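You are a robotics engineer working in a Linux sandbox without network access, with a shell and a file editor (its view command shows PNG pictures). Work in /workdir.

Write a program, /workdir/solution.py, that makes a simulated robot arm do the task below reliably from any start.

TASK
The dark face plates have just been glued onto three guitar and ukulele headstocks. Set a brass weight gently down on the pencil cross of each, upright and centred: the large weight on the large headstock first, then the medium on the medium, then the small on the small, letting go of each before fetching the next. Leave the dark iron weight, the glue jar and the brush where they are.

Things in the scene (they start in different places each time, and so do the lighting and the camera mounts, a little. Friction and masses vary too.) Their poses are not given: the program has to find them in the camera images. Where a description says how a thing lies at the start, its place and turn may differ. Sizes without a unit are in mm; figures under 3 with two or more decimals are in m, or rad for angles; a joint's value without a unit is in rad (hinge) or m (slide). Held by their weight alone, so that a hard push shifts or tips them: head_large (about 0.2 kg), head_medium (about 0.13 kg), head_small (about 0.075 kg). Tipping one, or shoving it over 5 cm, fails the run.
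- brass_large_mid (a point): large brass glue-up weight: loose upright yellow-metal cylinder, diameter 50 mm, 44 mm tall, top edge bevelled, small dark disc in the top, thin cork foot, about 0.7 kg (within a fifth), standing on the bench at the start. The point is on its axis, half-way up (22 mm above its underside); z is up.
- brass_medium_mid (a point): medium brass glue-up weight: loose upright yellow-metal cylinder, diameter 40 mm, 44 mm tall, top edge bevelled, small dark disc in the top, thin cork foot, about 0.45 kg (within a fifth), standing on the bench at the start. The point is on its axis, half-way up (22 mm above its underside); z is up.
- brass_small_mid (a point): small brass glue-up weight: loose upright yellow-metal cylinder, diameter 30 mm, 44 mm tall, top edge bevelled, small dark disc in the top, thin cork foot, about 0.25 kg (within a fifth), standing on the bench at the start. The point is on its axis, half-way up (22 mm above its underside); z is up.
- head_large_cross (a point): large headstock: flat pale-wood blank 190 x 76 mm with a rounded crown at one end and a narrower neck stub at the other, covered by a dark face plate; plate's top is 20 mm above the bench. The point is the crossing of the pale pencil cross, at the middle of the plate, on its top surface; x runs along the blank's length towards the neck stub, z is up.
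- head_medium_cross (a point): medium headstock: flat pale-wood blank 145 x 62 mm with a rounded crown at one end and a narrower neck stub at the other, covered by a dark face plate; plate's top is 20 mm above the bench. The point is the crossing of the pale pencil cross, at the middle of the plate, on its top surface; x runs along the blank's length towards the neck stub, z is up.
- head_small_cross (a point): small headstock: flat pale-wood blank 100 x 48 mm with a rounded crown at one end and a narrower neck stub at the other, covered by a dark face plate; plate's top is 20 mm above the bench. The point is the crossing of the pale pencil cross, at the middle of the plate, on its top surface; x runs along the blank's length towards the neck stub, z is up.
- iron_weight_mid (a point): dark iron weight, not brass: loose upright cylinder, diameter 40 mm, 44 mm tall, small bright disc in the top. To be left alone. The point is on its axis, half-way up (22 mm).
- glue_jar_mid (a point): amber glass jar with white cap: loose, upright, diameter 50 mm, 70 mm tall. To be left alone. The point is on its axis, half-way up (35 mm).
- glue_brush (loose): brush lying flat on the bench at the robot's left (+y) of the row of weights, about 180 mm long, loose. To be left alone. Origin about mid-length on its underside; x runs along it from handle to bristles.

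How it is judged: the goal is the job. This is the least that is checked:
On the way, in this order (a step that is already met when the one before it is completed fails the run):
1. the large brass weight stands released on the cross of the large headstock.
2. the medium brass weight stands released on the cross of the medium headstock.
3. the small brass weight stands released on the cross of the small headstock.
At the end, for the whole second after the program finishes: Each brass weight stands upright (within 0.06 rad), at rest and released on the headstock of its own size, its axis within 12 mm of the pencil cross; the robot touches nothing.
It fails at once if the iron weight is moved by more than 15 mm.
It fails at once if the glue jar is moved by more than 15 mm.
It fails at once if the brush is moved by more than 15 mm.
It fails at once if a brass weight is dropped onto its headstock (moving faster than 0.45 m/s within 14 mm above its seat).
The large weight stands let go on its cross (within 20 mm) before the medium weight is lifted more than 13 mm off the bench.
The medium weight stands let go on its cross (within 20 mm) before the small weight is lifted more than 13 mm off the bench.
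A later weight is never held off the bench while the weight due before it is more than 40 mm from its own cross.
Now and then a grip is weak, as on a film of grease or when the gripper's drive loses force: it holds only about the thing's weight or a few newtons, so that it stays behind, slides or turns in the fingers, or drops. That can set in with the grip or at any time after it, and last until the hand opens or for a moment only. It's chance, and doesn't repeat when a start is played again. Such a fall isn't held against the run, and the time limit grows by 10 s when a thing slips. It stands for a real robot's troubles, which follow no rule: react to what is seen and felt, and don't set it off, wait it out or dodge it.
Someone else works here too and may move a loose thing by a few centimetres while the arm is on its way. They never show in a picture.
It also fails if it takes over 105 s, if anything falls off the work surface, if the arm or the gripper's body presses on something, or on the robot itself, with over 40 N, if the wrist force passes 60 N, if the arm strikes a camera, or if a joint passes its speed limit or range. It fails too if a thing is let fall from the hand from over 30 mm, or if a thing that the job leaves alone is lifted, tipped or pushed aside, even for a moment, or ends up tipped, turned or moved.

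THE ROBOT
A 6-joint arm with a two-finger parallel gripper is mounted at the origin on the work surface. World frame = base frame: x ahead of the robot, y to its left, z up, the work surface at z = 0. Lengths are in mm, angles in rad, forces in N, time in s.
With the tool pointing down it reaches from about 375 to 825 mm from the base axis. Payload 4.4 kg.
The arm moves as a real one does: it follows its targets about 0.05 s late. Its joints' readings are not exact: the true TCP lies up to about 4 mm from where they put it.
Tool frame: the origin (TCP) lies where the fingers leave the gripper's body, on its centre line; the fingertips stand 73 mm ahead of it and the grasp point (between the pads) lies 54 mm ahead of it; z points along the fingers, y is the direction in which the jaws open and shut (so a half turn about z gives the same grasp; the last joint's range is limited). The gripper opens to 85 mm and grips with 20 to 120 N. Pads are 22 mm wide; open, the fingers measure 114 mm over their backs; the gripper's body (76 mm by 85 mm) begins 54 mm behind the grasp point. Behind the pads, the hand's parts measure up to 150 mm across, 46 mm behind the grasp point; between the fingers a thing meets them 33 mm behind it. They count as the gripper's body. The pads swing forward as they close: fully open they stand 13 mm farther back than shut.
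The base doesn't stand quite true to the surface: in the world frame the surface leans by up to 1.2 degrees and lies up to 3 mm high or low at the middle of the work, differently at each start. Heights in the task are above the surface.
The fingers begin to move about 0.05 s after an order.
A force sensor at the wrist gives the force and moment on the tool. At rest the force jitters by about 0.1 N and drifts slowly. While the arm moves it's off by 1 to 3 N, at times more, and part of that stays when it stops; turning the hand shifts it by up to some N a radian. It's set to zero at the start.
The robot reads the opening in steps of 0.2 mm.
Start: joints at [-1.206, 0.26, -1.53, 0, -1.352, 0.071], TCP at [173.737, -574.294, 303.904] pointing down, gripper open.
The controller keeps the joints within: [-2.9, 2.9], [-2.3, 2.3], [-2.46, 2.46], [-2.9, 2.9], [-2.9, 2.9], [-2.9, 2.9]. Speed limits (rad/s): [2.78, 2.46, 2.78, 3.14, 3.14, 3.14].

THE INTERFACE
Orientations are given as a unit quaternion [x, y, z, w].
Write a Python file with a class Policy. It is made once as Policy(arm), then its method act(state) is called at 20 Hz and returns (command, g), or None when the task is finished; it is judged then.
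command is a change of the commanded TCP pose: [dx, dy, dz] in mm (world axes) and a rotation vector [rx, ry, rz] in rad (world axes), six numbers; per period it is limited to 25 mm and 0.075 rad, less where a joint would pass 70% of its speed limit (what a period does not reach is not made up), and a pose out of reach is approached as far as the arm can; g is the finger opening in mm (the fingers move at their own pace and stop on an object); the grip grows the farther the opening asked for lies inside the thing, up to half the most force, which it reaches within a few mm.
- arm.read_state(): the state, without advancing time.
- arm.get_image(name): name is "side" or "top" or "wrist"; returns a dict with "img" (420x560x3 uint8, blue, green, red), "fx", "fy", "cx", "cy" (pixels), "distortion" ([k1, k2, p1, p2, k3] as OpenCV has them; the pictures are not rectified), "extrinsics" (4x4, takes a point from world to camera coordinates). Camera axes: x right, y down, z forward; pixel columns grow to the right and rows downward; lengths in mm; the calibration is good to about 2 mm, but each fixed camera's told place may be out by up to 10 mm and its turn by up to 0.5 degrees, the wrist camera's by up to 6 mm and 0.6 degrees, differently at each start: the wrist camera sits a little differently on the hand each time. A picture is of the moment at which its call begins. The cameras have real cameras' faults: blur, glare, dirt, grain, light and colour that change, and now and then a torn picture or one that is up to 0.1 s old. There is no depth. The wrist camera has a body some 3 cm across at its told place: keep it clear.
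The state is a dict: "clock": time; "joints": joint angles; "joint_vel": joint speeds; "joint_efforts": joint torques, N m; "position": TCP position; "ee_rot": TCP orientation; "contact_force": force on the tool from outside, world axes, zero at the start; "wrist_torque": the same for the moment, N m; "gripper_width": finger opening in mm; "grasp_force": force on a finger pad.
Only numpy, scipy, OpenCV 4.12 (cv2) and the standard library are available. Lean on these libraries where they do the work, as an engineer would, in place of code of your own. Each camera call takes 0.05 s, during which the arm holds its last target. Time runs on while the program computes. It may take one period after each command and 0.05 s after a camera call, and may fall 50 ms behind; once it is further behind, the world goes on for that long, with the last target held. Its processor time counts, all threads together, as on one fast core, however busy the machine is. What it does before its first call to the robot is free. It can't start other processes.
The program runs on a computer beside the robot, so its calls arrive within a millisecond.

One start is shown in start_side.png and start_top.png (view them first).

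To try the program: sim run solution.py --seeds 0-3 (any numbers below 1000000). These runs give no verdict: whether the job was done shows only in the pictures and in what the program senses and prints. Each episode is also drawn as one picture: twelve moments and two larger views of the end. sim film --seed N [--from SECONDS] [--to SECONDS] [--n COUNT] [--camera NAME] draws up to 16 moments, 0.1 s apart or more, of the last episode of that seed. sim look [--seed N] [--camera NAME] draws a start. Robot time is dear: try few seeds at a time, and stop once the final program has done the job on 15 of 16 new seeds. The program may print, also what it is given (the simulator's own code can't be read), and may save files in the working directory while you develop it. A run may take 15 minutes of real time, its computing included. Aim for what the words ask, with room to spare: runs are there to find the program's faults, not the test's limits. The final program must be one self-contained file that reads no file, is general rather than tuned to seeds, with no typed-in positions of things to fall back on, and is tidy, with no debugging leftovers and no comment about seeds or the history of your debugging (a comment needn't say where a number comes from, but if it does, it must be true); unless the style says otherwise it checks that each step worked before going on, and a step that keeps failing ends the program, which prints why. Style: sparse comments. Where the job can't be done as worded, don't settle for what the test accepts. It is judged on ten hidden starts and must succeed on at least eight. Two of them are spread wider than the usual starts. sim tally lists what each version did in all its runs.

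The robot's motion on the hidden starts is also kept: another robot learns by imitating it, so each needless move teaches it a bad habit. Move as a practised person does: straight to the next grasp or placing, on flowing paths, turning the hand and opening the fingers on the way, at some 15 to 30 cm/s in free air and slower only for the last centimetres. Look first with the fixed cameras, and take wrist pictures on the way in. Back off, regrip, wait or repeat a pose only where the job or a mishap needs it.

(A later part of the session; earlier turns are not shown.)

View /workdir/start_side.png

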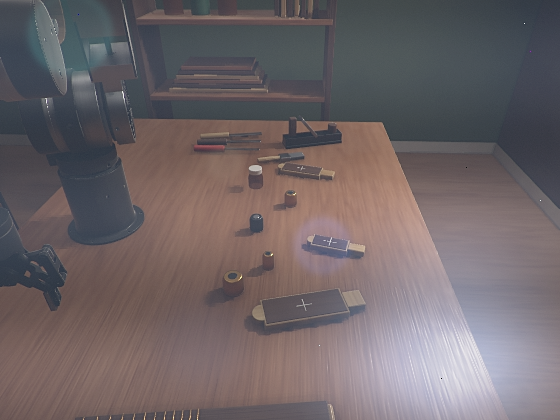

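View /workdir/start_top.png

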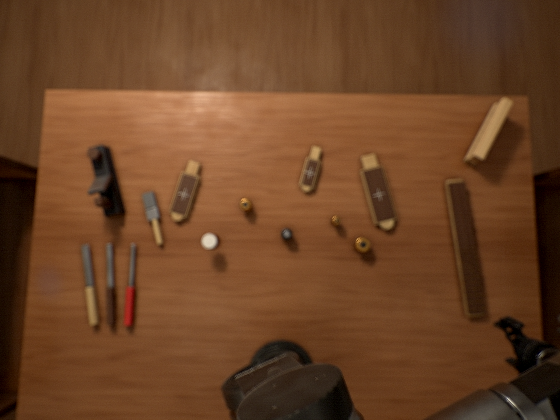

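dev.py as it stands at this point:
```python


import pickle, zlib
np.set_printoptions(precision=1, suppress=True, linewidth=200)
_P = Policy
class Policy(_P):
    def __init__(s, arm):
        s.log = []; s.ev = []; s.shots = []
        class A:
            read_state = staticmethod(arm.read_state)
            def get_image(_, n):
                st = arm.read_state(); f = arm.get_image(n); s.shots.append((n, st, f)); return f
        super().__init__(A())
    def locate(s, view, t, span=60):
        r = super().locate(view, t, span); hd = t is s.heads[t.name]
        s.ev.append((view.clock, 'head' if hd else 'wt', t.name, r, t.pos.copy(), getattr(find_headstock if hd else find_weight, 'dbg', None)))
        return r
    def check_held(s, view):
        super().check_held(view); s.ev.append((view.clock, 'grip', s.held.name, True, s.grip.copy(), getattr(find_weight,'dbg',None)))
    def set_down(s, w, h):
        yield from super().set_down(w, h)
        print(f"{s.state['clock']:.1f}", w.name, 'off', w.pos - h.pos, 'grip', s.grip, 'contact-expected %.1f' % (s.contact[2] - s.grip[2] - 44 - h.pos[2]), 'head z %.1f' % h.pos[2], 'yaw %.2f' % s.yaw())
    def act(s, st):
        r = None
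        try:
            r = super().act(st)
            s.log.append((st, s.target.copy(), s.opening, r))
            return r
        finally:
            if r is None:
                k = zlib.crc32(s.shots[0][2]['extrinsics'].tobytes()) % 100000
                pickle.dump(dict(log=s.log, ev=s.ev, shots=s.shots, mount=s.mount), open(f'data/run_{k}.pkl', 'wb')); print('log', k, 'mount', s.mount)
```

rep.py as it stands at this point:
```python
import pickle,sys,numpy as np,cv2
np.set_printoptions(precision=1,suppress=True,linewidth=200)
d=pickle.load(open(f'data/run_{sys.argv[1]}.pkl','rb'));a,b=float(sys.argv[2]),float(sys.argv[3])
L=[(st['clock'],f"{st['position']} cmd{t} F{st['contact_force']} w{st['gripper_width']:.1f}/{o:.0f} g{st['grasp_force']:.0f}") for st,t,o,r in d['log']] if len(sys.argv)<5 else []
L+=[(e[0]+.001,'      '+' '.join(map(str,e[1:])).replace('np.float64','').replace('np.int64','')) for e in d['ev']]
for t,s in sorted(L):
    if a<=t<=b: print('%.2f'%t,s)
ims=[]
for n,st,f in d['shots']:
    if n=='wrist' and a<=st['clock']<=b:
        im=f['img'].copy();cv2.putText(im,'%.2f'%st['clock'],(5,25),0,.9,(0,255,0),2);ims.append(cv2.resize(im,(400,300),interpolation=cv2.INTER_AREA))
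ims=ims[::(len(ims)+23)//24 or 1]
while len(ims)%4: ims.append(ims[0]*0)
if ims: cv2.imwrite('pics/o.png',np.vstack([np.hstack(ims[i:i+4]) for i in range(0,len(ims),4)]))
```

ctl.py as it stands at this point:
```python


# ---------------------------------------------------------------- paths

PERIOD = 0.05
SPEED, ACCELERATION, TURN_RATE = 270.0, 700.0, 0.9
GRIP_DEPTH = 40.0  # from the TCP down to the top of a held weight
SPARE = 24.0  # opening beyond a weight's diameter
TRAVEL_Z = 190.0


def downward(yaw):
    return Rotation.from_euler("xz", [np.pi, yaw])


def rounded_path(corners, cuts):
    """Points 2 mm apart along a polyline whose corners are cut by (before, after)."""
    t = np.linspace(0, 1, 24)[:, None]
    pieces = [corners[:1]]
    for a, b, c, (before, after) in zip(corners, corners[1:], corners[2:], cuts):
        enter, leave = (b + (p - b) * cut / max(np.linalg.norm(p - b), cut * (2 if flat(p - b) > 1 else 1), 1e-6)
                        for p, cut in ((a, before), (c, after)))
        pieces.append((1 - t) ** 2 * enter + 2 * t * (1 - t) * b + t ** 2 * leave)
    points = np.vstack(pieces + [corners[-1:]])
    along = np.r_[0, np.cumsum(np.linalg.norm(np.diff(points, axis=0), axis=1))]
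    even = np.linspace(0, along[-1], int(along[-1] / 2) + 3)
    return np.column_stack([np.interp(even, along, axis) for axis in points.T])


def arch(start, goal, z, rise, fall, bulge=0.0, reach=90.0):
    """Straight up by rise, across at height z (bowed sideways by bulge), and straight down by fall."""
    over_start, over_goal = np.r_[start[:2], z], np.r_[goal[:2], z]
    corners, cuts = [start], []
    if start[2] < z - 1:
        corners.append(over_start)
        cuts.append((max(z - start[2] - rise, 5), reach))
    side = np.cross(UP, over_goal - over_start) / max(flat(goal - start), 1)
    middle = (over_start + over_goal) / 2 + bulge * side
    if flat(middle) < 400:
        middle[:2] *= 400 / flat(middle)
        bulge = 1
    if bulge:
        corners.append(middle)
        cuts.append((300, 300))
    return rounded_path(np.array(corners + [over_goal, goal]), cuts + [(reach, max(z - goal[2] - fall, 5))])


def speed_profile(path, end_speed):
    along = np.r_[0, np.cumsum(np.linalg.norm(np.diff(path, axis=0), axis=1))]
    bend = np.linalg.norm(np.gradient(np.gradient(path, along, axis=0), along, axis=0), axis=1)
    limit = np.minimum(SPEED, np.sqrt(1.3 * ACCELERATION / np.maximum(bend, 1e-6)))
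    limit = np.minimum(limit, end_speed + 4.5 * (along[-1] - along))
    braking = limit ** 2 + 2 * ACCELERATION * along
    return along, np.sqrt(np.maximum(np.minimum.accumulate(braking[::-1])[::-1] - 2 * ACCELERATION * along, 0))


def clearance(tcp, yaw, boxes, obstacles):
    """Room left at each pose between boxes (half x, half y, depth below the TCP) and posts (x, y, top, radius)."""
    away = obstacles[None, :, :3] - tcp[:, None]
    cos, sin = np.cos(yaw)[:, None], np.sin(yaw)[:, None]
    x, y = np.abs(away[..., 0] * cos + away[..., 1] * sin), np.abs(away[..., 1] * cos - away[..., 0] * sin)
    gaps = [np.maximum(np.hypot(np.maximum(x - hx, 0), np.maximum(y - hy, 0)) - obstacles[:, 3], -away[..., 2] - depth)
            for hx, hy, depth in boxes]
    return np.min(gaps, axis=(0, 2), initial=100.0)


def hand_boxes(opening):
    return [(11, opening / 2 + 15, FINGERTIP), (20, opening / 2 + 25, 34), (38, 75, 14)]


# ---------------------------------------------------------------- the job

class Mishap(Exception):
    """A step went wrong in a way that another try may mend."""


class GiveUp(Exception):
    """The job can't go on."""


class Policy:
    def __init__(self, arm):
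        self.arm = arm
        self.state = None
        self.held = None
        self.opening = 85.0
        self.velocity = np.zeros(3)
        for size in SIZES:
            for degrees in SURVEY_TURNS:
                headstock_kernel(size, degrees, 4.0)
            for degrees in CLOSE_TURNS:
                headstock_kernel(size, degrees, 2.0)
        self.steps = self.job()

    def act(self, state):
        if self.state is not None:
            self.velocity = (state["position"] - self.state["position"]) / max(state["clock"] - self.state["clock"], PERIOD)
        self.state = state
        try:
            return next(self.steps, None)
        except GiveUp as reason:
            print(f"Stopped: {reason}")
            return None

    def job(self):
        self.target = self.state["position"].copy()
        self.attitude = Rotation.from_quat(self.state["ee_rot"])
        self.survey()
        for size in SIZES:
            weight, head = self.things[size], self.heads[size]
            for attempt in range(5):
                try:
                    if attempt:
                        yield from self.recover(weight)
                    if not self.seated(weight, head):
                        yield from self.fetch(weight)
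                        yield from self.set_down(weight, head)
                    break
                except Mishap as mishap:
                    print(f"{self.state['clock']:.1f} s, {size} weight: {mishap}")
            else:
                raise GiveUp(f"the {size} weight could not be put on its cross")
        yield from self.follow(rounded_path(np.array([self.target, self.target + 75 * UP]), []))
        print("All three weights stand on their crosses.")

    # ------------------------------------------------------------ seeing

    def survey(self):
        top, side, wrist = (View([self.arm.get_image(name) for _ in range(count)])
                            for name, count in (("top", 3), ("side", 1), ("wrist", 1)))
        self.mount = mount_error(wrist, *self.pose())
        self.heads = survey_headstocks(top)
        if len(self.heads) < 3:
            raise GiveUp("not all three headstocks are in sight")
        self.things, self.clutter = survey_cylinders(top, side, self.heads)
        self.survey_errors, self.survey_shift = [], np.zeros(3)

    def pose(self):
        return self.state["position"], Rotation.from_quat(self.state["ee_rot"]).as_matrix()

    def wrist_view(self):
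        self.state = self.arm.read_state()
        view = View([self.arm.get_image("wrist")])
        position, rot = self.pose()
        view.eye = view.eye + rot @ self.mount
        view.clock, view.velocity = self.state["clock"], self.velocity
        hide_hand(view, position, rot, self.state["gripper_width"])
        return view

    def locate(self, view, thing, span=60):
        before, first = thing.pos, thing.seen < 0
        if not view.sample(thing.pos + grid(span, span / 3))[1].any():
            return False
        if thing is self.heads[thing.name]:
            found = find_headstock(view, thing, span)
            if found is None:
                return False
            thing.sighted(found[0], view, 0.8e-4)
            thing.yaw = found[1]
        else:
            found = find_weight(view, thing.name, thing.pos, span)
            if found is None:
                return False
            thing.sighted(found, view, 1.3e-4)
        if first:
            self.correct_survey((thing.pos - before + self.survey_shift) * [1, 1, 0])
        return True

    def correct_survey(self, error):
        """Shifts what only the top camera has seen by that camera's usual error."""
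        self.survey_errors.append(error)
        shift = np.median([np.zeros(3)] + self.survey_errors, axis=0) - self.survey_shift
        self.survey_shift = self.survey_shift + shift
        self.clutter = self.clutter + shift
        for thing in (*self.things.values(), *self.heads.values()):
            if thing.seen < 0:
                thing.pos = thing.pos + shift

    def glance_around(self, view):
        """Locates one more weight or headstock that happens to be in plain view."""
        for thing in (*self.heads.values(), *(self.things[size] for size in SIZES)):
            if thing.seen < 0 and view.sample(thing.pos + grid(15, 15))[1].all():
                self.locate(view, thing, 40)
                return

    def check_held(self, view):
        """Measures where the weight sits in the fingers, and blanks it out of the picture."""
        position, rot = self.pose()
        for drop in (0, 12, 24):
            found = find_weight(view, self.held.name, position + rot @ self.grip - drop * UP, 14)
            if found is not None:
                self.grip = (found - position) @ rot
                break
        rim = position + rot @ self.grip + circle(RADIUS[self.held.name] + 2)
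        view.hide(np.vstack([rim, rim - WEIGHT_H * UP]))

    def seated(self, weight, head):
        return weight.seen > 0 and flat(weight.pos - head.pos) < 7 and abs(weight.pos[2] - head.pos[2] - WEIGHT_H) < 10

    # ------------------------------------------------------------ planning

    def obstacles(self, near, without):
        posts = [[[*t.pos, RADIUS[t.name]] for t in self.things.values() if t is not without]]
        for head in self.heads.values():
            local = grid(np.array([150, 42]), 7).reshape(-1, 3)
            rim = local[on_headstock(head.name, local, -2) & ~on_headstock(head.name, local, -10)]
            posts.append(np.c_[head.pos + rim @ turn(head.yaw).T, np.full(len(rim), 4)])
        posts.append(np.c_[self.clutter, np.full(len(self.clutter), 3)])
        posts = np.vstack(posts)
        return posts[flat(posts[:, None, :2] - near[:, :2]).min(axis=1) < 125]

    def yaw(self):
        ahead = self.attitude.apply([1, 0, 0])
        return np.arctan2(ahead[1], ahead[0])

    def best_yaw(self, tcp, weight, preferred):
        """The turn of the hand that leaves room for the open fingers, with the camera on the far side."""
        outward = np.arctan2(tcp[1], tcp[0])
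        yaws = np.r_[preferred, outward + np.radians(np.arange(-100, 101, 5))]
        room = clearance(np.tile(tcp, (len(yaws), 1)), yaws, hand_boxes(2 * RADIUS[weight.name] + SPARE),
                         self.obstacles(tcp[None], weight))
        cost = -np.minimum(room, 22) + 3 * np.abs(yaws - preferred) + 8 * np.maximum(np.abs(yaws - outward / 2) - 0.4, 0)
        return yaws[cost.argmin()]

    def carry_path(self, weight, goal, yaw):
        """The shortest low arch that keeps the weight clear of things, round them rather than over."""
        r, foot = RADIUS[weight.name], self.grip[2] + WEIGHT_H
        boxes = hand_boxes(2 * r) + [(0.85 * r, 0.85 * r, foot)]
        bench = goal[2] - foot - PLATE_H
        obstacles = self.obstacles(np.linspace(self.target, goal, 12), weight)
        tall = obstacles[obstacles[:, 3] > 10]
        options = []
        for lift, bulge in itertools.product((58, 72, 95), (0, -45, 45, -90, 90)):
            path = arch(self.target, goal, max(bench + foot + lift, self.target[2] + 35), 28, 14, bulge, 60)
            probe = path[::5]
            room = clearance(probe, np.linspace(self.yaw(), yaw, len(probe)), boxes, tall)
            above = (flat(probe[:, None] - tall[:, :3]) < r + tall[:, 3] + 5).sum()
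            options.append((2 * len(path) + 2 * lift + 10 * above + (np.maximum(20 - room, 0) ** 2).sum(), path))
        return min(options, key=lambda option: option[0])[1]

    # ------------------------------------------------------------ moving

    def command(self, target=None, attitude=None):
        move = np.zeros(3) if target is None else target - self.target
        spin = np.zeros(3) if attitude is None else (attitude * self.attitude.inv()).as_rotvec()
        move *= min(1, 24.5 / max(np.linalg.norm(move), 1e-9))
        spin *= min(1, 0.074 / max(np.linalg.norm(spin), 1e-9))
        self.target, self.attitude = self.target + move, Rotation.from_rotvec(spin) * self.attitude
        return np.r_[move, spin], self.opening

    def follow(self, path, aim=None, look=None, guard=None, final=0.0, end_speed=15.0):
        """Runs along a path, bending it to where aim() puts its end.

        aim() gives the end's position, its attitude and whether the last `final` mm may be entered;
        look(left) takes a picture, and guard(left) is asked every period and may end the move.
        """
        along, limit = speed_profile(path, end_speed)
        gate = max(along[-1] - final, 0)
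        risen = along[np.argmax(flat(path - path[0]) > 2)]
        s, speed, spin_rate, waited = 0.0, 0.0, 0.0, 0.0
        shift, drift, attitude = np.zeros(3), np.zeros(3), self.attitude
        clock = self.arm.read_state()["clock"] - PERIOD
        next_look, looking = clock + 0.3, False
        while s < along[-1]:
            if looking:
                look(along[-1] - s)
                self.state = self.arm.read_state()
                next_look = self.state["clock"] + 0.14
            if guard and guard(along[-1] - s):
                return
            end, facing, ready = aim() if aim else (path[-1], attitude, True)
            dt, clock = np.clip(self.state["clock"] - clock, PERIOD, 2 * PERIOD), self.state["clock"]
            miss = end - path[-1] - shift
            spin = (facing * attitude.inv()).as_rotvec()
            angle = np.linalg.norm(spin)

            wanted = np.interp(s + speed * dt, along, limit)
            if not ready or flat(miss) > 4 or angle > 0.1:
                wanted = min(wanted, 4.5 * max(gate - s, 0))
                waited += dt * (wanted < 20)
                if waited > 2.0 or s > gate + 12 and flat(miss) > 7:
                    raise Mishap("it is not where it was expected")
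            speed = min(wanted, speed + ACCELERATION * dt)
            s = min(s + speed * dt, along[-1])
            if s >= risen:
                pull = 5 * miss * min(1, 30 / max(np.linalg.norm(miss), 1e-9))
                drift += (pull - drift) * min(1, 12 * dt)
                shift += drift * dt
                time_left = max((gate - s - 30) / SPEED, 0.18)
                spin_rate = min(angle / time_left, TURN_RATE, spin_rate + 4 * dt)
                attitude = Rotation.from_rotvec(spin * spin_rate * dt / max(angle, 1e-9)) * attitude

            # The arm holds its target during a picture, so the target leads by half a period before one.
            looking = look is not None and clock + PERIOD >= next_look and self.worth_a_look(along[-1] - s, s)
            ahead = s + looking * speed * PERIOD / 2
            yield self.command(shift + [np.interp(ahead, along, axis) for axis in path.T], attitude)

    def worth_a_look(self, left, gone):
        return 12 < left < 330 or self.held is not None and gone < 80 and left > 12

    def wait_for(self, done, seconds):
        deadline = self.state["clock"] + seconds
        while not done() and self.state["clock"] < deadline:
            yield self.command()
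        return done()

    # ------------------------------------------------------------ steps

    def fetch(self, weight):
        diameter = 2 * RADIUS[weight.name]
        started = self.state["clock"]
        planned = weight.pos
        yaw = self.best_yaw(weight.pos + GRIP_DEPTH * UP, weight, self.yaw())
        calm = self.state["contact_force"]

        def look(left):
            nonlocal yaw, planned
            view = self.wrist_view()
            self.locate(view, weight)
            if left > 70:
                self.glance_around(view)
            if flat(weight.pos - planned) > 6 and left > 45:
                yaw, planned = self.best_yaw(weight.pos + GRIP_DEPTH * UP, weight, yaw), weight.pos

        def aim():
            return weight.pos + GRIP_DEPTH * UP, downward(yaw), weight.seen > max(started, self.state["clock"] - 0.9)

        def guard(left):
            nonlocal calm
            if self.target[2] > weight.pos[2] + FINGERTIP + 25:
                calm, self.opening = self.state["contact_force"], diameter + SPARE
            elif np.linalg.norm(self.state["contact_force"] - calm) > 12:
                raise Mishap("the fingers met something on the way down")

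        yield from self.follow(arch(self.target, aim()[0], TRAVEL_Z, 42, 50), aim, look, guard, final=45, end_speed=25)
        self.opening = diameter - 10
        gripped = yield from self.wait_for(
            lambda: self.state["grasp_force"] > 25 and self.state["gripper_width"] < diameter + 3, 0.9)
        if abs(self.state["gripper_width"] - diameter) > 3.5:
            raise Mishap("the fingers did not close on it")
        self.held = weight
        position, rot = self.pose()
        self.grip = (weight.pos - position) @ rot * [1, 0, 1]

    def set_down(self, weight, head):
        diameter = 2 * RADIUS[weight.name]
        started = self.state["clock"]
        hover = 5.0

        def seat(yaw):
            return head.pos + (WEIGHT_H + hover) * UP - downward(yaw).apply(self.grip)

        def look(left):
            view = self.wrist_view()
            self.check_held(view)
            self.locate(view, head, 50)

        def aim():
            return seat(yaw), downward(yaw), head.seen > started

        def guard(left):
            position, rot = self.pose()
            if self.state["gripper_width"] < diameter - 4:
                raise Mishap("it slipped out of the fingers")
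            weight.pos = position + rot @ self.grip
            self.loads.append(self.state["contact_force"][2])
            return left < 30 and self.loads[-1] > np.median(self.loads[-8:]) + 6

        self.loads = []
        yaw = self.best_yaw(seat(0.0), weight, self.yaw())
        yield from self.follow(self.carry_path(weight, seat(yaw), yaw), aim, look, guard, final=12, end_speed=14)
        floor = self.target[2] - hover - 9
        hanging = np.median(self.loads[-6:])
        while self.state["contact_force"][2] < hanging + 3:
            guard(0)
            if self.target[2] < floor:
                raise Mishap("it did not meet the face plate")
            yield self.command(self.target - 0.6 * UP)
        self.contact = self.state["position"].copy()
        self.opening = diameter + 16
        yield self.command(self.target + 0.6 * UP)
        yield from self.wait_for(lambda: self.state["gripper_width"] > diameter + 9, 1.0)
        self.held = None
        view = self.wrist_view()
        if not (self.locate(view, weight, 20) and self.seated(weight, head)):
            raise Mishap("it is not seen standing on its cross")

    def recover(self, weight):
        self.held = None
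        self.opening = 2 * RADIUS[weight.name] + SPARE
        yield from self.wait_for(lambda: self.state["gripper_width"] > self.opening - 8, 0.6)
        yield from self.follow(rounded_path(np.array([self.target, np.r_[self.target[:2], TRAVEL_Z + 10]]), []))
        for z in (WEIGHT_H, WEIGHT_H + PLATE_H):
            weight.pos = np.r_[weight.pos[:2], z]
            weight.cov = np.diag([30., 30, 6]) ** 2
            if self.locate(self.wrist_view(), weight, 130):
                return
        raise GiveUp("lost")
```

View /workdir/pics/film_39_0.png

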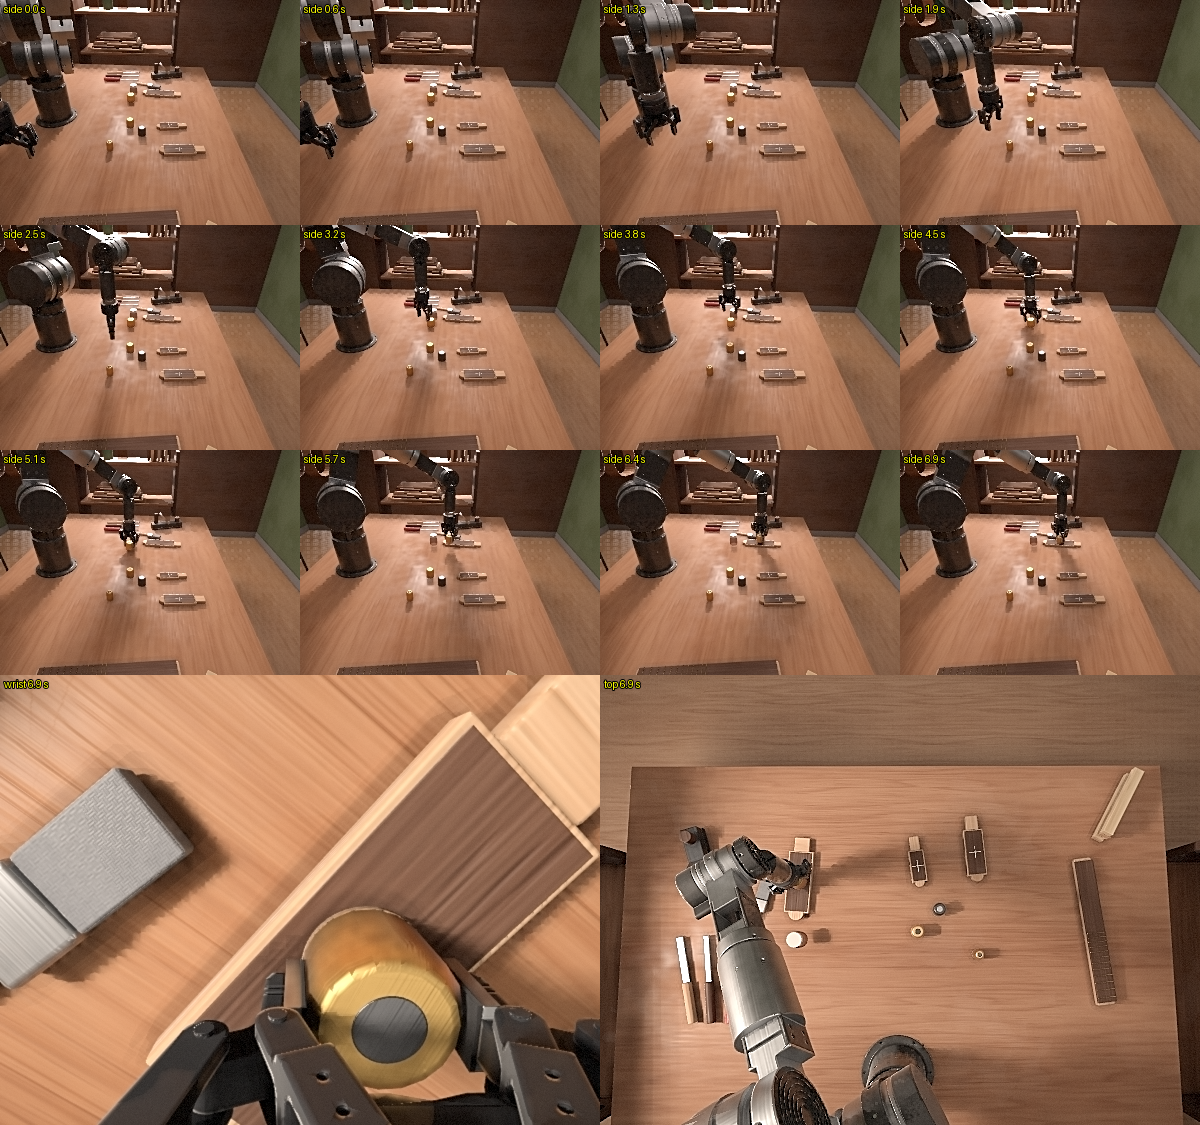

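```bash
cd /workdir; python3 - <<'E'
s=open('dev.py').read()
i=s.index("    def act(s, st):")
s=s[:i]+'''    def act(s, st):
        r = None
        try:
            r = super().act(st)
            s.log.append((st, s.target.copy(), s.opening, r))
            return r
        finally:
            if not hasattr(s, 'fh'):
                k = zlib.crc32(s.shots[0][2]['extrinsics'].tobytes()) % 100000
                s.fh = open(f'data/run_{k}.pkl', 'wb'); print('log', k, 'mount', s.mount, flush=True)
            pickle.dump(dict(log=s.log, ev=s.ev, shots=s.shots), s.fh); s.fh.flush(); s.log = []; s.ev = []; s.shots = []
'''
open('dev.py','w').write(s)
open('ld.py','w').write('''import pickle
def load(k):
    d=dict(log=[],ev=[],shots=[]);f=open(f'/workdir/data/run_{k}.pkl','rb')
    try:
        while 1:
            x=pickle.load(f)
            for a in d: d[a]+=x[a]
    except Exception: return d
''')
s=open('rep.py').read().replace("d=pickle.load(open(f'data/run_{sys.argv[1]}.pkl','rb'))","from ld import load;d=load(sys.argv[1])")
open('rep.py','w').write(s)
E
sed -i 's/hover = 5.0/hover = 12.0/; s/self.target - 0.6 \* UP/self.target - 0.4 * UP/' ctl.py; cat vis.py ctl.py dev.py > try.py; sim run try.py --seeds 0-0; python3 rep.py $(ls -t data | head -1 | tr -dc 0-9) 2.4 9.5
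```

View /workdir/pics/o.png

```text
seed 0: ran (25.59 s, 0.54 s of it while the program computed)
  peaks (forces smoothed over 0.04 s; joint_speed as a share of its limit): {'wrist_N': 47.19, 'joint_speed': 0.46}
  printed:
    log 61847 mount [ 3.  -1.5  1. ]
    7.9 large off [ 0.1 -0.1 51.2] grip [ 2.4  0.3 33. ] contact-expected 7.2 head z 20.3 yaw 0.66
    14.6 medium off [ 0.2 -0.3 48.7] grip [ 0.8  1.  37.5] contact-expected 4.5 head z 14.2 yaw -0.24
    22.1 s, small weight: it is not seen standing on its cross
    All three weights stand on their crosses.
seed 0 drawn, picture: /workdir/pics/film_40_0.png
1 run
2.44 [ 323.9 -216.8  210. ] cmd[ 329.3 -188.9  202.1] F[-0.9  0.7 -1.2] w74.0/74 g0
2.49 [ 327.6 -203.8  208.1] cmd[ 332.8 -175.9  200.5] F[-2.  -0.3 -0.6] w74.0/74 g0
2.54 [ 331.2 -190.8  206.3] cmd[ 336.  -162.9  199. ] F[-2.7 -0.8  0.2] w74.0/74 g0
2.59 [ 334.7 -177.8  204.7] cmd[ 339.2 -149.8  197.6] F[-1.9 -0.8  0.1] w74.0/74 g0
2.64 [ 338.  -164.7  203.2] cmd[ 342.2 -136.8  196.3] F[-1.  -0.6 -0.5] w74.0/74 g0
2.69 [ 341.2 -151.6  201.9] cmd[ 345.1 -123.6  195.1] F[-1.4 -0.5 -0.4] w74.0/74 g0
2.74 [ 344.3 -138.4  200.6] cmd[ 347.9 -110.5  194.1] F[-0.3  0.8 -1.7] w74.0/74 g0
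2.79 [ 347.3 -125.1  199.5] cmd[350.6 -97.3 193.2] F[-0.3 -0.2 -1.2] w74.0/74 g0
2.84 [ 350.2 -111.9  198.5] cmd[353.2 -84.  192.4] F[-1.  -0.9  0.3] w74.0/74 g0
2.89 [352.9 -98.6 197.6] cmd[355.6 -70.8 191.7] F[-1.  -2.1  0.6] w74.0/74 g0
2.94 [355.5 -85.2 196.8] cmd[357.9 -57.5 191.1] F[ 0.1  0.1 -0.4] w74.0/74 g0
2.99 [358.  -71.9 196.1] cmd[360.1 -44.2 190.7] F[-1.1 -2.4  0.2] w74.0/74 g0
3.04 [360.4 -58.5 195.7] cmd[362.2 -30.8 190.4] F[-1.3 -1.   1. ] w74.0/74 g0
3.09 [362.7 -45.1 195.7] cmd[365.1 -10.8 190.1] F[-0.5  1.1  0.4] w74.0/74 g0
3.14 [364.6 -31.  195.6] cmd[367.8   9.3 190. ] F[-0.8 -2.2  0.5] w74.0/74 g0
3.14       wt large False [395.  217.5  44. ] (0.02, np.False_)
3.14       wt medium False [425. -60.  44.] (0.22, np.False_)
3.24 [365.8  -5.6 193.9] cmd[369.6  22.7 190. ] F[-0.8 -3.   0.3] w74.0/74 g0
3.29 [366.3   6.4 192.9] cmd[372.2  42.7 190. ] F[-0.8 -1.9 -0.6] w74.0/74 g0
3.34 [367.6  21.1 192.4] cmd[374.8  62.8 190. ] F[-1.  -3.8 -0.9] w74.0/74 g0
3.34       wt large False [395.  217.5  44. ] (0.13, np.False_)
3.34       wt medium False [425. -60.  44.] (0.19, np.False_)
3.44 [371.   47.6 192.4] cmd[376.6  76.2 190. ] F[-1.2 -2.6  0.7] w74.0/74 g0
3.49 [372.9  59.9 192.4] cmd[379.2  96.3 190. ] F[-0.5 -0.8 -0.9] w74.0/74 g0
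3.54 [374.9  74.6 192.6] cmd[381.8 116.4 190. ] F[-0.3 -3.1 -2.1] w74.0/74 g0
3.54       wt large False [395.  217.5  44. ] (0.21, np.False_)
3.64 [378.7 101.1 192.6] cmd[383.5 129.7 190. ] F[-1.8 -2.8 -1.5] w74.0/74 g0
3.69 [380.2 113.2 192.3] cmd[386.2 149.8 189.1] F[-1.1 -2.8  0.2] w74.0/74 g0
3.74 [382.  127.9 192.2] cmd[385.7 168.4 183.6] F[-1.3 -3.6 -0.3] w74.0/74 g0
3.74       wt large True [388.9 215.1  39.3] (0.9, (0.975))
3.84 [386.1 154.6 191.1] cmd[386.3 180.4 179.1] F[ 0.2 -2.3  1.2] w74.0/74 g0
3.89 [387.4 166.7 188. ] cmd[387.5 195.1 171.1] F[ 0.2 -1.4 -0.5] w74.0/74 g0
3.94 [387.5 179.7 183.3] cmd[388.4 204.1 160.6] F[-1.6 -1.  -0.7] w74.0/74 g0
3.94       wt large True [389.4 212.9  38.3] (0.9, (0.925))
4.04 [387.1 198.4 171.1] cmd[389.  209.  151.9] F[-2.  -1.8  1.3] w74.0/74 g0
4.09 [388.8 204.3 163.9] cmd[389.4 212.9 137. ] F[-0.3 -1.4  0.9] w74.0/74 g0
4.14 [390.4 209.5 155. ] cmd[389.9 212.2 122.4] F[-1.  -2.8  0.6] w74.0/74 g0
4.14       wt large True [390.2 211.   41.1] (0.92, (1.0))
4.24 [390.4 213.4 135.4] cmd[390.  211.8 114.4] F[-2.6 -3.   0.6] w74.0/74 g0
4.29 [392.9 215.1 127.1] cmd[390.  211.5 104.2] F[-0.3 -0.5  0.1] w74.0/74 g0
4.34 [394.  215.8 118.5] cmd[390.3 211.1 100.8] F[-1.1 -1.4 -0.3] w74.0/74 g0
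4.34       wt large True [390.5 210.8  43.5] (0.93, (1.0))
4.44 [391.  213.4 103.8] cmd[390.4 211.   96.8] F[-1.5 -1.8 -1. ] w74.0/74 g0
4.49 [390.4 212.4 100.1] cmd[390.4 210.9  93.7] F[-1.3 -1.1 -0.7] w74.0/74 g0
4.54 [391.3 212.4  97.6] cmd[390.5 210.8  91. ] F[-0.4 -0.8 -0.5] w74.0/74 g0
4.59 [391.9 212.4  95.8] cmd[390.5 210.8  88.8] F[-0.4 -1.2 -0.4] w74.0/74 g0
4.64 [392.4 212.3  94.2] cmd[390.5 210.8  86.9] F[-0.3 -1.3  0. ] w74.0/74 g0
4.69 [392.6 212.2  92.5] cmd[390.5 210.8  85.4] F[-1.  -1.7  0.2] w74.0/74 g0
4.74 [392.6 212.   90.6] cmd[390.5 210.8  84.1] F[-0.7 -1.6  0.3] w74.0/74 g0
4.79 [392.3 211.7  88.6] cmd[390.5 210.8  83.5] F[-0.9 -1.5 -0.1] w74.0/74 g0
4.84 [391.9 211.4  86.7] cmd[390.5 210.8  83.5] F[-0.7 -1.3 -0.1] w74.0/40 g0
4.89 [391.3 210.9  85. ] cmd[390.5 210.8  83.5] F[-0.6 -1.4 -0.1] w74.0/40 g0
4.94 [390.7 210.5  84. ] cmd[390.5 210.8  83.5] F[-0.5 -1.2 -0. ] w68.3/40 g0
4.99 [390.5 210.3  83.6] cmd[390.5 210.8  83.5] F[-0.6 -1.5 -0.1] w61.1/40 g0
5.04 [390.5 210.3  83.6] cmd[390.5 210.8  83.5] F[-1.  -1.6 -0.1] w53.7/40 g0
5.09 [390.7 210.4  83.7] cmd[390.5 210.8  85.2] F[-0.1 -5.5 43.2] w48.6/40 g56
5.14 [390.7 210.4  83.7] cmd[390.5 210.8  88.7] F[-2.  -2.7 44.9] w48.6/40 g56
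5.19 [390.7 210.4  83.9] cmd[390.5 210.8  94. ] F[-2.8 -5.2 13.5] w48.6/40 g59
5.24 [390.4 210.2  85.1] cmd[390.5 210.8 101. ] F[ 1.  -0.3 -7.6] w48.4/40 g63
5.29 [388.5 208.9  88. ] cmd[390.5 210.8 109.7] F[-0.1 -1.6 -9. ] w48.4/40 g63
5.34 [386.4 207.5  93.1] cmd[392.3 210.9 125.2] F[-1.2 -1.6 -8.5] w48.4/40 g63
5.39 [384.6 206.2 100.6] cmd[396.4 210.6 132.3] F[ -1.1   0.2 -10.9] w48.4/40 g63
5.39       grip large True [ 2.5  0.2 32.9] (0.64, (0.875))
5.39       head large False [577.  306.8  20. ] None
5.49 [387.8 207.2 121.1] cmd[402.2 210.9 137.6] F[-0.8 -0.6 -5.8] w48.4/40 g63
5.54 [392.3 208.3 130.2] cmd[415.6 211.7 144.1] F[-2.1 -0.7 -5.4] w48.4/40 g63
5.59 [398.5 208.8 138.4] cmd[436.8 213.1 147.5] F[-5.  -0.3 -6.9] w48.4/40 g63
5.59       grip large True [ 2.3  0.3 33.3] (0.61, (0.875))
5.59       head large False [577.  306.8  20. ] (0.12, (1.0), (7), [(15), (0)])
5.69 [419.6 212.  151.6] cmd[450.2 214.1 147.6] F[-1.8  0.7 -4.8] w48.4/40 g63
5.74 [432.5 212.7 155.1] cmd[470.1 217.5 147.5] F[-3.1 -2.7 -4.5] w48.4/40 g63
5.79 [449.  214.  156.8] cmd[489.3 223.9 147.4] F[-2.1 -3.4 -4.7] w48.4/40 g63
5.79       grip large True [ 2.3  0.3 33.3] (-0.0, np.False_)
5.79       head large False [577.  306.8  20. ] (0.22, (1.0), (13), [(29), (0)])
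5.89 [478.8 218.7 152.2] cmd[501.3 229.9 147.4] F[ 1.  -2.3 -6. ] w48.4/40 g63
5.94 [487.9 221.3 148. ] cmd[518.1 241.2 147.3] F[-1.4 -2.7 -7.5] w48.4/40 g63
5.99 [498.9 226.4 145.4] cmd[533.3 251.8 147.6] F[-1.5 -2.9 -8.3] w48.4/40 g63
5.99       grip large True [ 2.1  0.4 33.5] (0.56, (0.875))
5.99       head large True [577.6 300.1  20.5] (0.35, (0.79), (17), [(52), (30)])
6.09 [523.5 240.  143.4] cmd[542.2 260.9 147.7] F[ 1.9  0.1 -7.8] w48.4/40 g63
6.14 [531.7 245.6 143. ] cmd[554.7 275.2 146.4] F[-3.  -2.7 -7.7] w48.4/40 g63
6.19 [541.2 254.  144. ] cmd[561.1 282.9 144.5] F[-2.7 -4.5 -7.4] w48.4/40 g63
6.19       grip large True [ 2.1  0.4 33.5] (-0.0, np.False_)
6.19       head large True [575.9 299.5  20.9] (0.36, (0.8), (23), [(34), (49)])
6.29 [560.7 274.3 144.8] cmd[566.2 289.  141.7] F[ 1.3  0.2 -5.3] w48.4/40 g63
6.34 [564.9 279.9 142.6] cmd[571.4 295.4 135.9] F[-1.1 -0.9 -6.4] w48.4/40 g63
6.39 [568.3 285.1 139.8] cmd[573.2 297.6 131.7] F[-1.8 -1.5 -6.6] w48.4/40 g63
6.39       grip large True [ 2.   0.5 33.6] (0.54, (0.875))
6.39       head large False [575.9 299.5  20.9] (0.44, (0.66), (18), [(2), (61)])
6.49 [573.6 292.8 132.6] cmd[574.  298.5 127.4] F[-0.3  0.2 -7.7] w48.4/40 g63
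6.54 [573.5 293.8 128.9] cmd[574.1 298.7 122.2] F[-0.8 -0.8 -7. ] w48.4/40 g63
6.59 [573.  294.4 125.3] cmd[573.6 297.6 119.1] F[-3.3 -2.  -8.6] w48.4/40 g63
6.59       grip large True [ 2.4  0.3 33. ] (0.56, (0.875))
6.59       head large True [575.2 297.7  20.3] (0.37, (1.0), (21), [(20), (57)])
6.69 [574.4 296.4 121.5] cmd[573.4 297.2 116.6] F[-1.5 -1.  -7.7] w48.4/40 g63
6.74 [575.5 297.1 121.4] cmd[573.3 296.9 114.7] F[-0.6 -0.7 -6.4] w48.4/40 g63
6.79 [576.3 297.6 120.8] cmd[573.2 296.7 113.1] F[-0.4 -0.6 -6.8] w48.4/40 g63
6.84 [576.3 297.5 119.9] cmd[573.2 296.6 111.9] F[-0.7 -0.7 -6.5] w48.4/40 g63
6.89 [575.8 297.3 118.6] cmd[573.2 296.5 110.9] F[-0.8 -1.  -6.1] w48.4/40 g63
6.94 [575.3 296.9 117. ] cmd[573.1 296.5 110. ] F[-1.  -0.7 -6.7] w48.4/40 g63
6.99 [574.8 296.6 115.2] cmd[573.1 296.5 109.3] F[-0.7 -0.9 -6.7] w48.4/40 g63
7.04 [574.3 296.3 113.4] cmd[573.1 296.5 108.9] F[-1.  -1.  -6.8] w48.4/40 g63
7.09 [574.  296.1 111.6] cmd[573.1 296.5 108.5] F[-1.3 -0.5 -7. ] w48.4/40 g63
7.14 [573.7 296.  110.2] cmd[573.1 296.5 108.1] F[-1.1 -0.7 -6.7] w48.4/40 g63
7.19 [573.5 295.9 109.1] cmd[573.1 296.5 107.7] F[-0.9 -0.8 -6.8] w48.4/40 g63
7.24 [573.4 296.  108.4] cmd[573.1 296.5 107.3] F[-0.7 -0.7 -7.5] w48.4/40 g63
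7.29 [573.2 296.2 107.9] cmd[573.1 296.5 106.9] F[-1.1 -0.6 -7.4] w48.4/40 g63
7.34 [573.2 296.4 107.6] cmd[573.1 296.5 106.5] F[-0.7 -1.  -7.1] w48.4/40 g63
7.39 [573.2 296.5 107.5] cmd[573.1 296.5 106.1] F[-1.  -0.8 -6.8] w48.4/40 g63
7.44 [573.2 296.6 107.3] cmd[573.1 296.5 105.7] F[-1.1 -0.7 -7.2] w48.4/40 g63
7.49 [573.3 296.6 107.1] cmd[573.1 296.5 105.3] F[-0.9 -0.8 -6.8] w48.4/40 g63
7.54 [573.3 296.6 106.8] cmd[573.1 296.5 104.9] F[-0.7 -0.3 -6.9] w48.4/40 g63
7.59 [573.3 296.6 106.4] cmd[573.1 296.5 104.5] F[-0.8 -0.8 -7.1] w48.4/40 g63
7.64 [573.3 296.6 105.9] cmd[573.1 296.5 104.1] F[-0.9 -0.8 -7. ] w48.4/40 g63
7.69 [573.2 296.5 105.4] cmd[573.1 296.5 103.7] F[-0.8 -0.5 -6.9] w48.4/40 g63
7.74 [573.1 296.5 104.8] cmd[573.1 296.5 103.3] F[-1.  -0.6 -6.8] w48.4/40 g63
7.79 [573.2 296.5 104.6] cmd[573.1 296.5 103.9] F[-2.2 -1.8 21.6] w48.4/66 g66
7.84 [573.2 296.5 104.5] cmd[573.1 296.5 103.9] F[-2.3 -2.3 28.7] w48.4/66 g67
7.89 [573.2 296.5 104.4] cmd[573.1 296.5 103.9] F[-0.1 -0.4  1.3] w54.3/66 g0
7.94 [573.1 296.5 104.3] cmd[573.1 296.5 105.7] F[-0.7 -0.5  0.5] w61.5/66 g0
7.94       wt large True [575.3 297.6  71.5] (0.62, (1.0))
8.04 [573.1 296.5 104.3] cmd[573.1 296.5 116.2] F[-1.  -0.7 -0. ] w66.1/66 g0
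8.09 [573.1 296.4 104.5] cmd[573.1 296.5 123.2] F[ 0.1  0.  -0.9] w66.1/66 g0
8.14 [570.8 295.1 106.8] cmd[573.1 296.5 131.9] F[-1.7 -1.3 -1.2] w66.1/66 g0
8.19 [568.4 293.6 111.9] cmd[573.1 296.5 142.4] F[-1.4 -0.3 -0.8] w66.1/66 g0
8.24 [567.  292.8 119.9] cmd[573.  296.1 151.3] F[-1.1 -0.9 -0.9] w66.1/64 g0
8.29 [567.  292.8 130.9] cmd[572.1 294.1 159.6] F[-0.3 -1.1 -1.2] w66.1/64 g0
8.34 [568.  293.4 143.2] cmd[570.4 290.  167. ] F[-1.4 -1.6  1.3] w64.0/64 g0
8.39 [568.9 293.9 155.2] cmd[567.7 283.5 173.8] F[-0.6 -0.5  1.6] w64.0/64 g0
8.44 [569.5 293.  166.6] cmd[563.9 274.4 179.6] F[-1.7 -0.6  0.5] w64.0/64 g0
8.49 [570.  289.7 176.8] cmd[559.  262.9 184.1] F[-0.5  1.1  1.8] w64.0/64 g0
8.54 [568.5 282.6 184.5] cmd[553.9 250.7 187.1] F[0.2 0.7 0.8] w64.0/64 g0
8.59 [564.5 271.8 189.4] cmd[548.8 238.4 188.8] F[0.  0.1 0. ] w64.0/64 g0
8.64 [558.4 258.4 192.2] cmd[543.6 226.  189.7] F[-0.6 -2.7 -0.1] w64.0/64 g0
8.69 [551.2 244.1 193.8] cmd[538.3 213.5 190. ] F[-1.1 -1.3  0. ] w64.0/64 g0
8.74 [544.1 230.  194.9] cmd[533.1 201.1 190. ] F[-0.5 -1.3  0.7] w64.0/64 g0
8.79 [538.4 216.9 195.7] cmd[527.9 188.6 190. ] F[ 0.2 -0.7  0. ] w64.0/64 g0
8.84 [533.3 204.3 196.1] cmd[522.7 176.2 190. ] F[-1.6 -0.5 -0.7] w64.0/64 g0
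8.89 [528.2 191.8 196.2] cmd[514.8 157.5 190. ] F[-1.4 -1.9  0. ] w64.0/64 g0
8.94 [523.2 178.9 195.8] cmd[507.  138.8 190. ] F[-1.8 -0.1 -0.1] w64.0/64 g0
8.94       wt medium False [422.6 -62.4  44. ] (0.62, (1.0))
9.04 [512.3 154.6 195.2] cmd[501.8 126.4 190. ] F[-1.8 -0.1  1.2] w64.0/64 g0
9.09 [508.4 143.3 195.1] cmd[493.9 107.7 190. ] F[-1.4 -1.   1.1] w64.0/64 g0
9.14 [503.2 129.6 194.4] cmd[486.1  89.  190. ] F[0.4 0.6 1.2] w64.0/64 g0
9.14       wt medium False [422.6 -62.4  44. ] (0.62, (1.0))
9.24 [491.5 104.2 193.7] cmd[480.9  76.6 190. ] F[-1.1  0.8 -0.5] w64.0/64 g0
9.29 [487.3  92.6 193.9] cmd[473.1  57.9 190. ] F[-0.1 -0.  -0.6] w64.0/64 g0
9.34 [482.   78.9 193.8] cmd[465.2  39.2 190. ] F[0.2 1.2 0.1] w64.0/64 g0
9.34       wt medium False [422.6 -62.4  44. ] (0.04, np.False_)
9.44 [470.9  53.8 193.7] cmd[460.   26.8 190. ] F[-1.2  1.3  1.5] w64.0/64 g0
9.49 [466.6  42.3 193.9] cmd[452.2   8.1 189.6] F[-1.8  0.4  0.9] w64.0/64 g0
```

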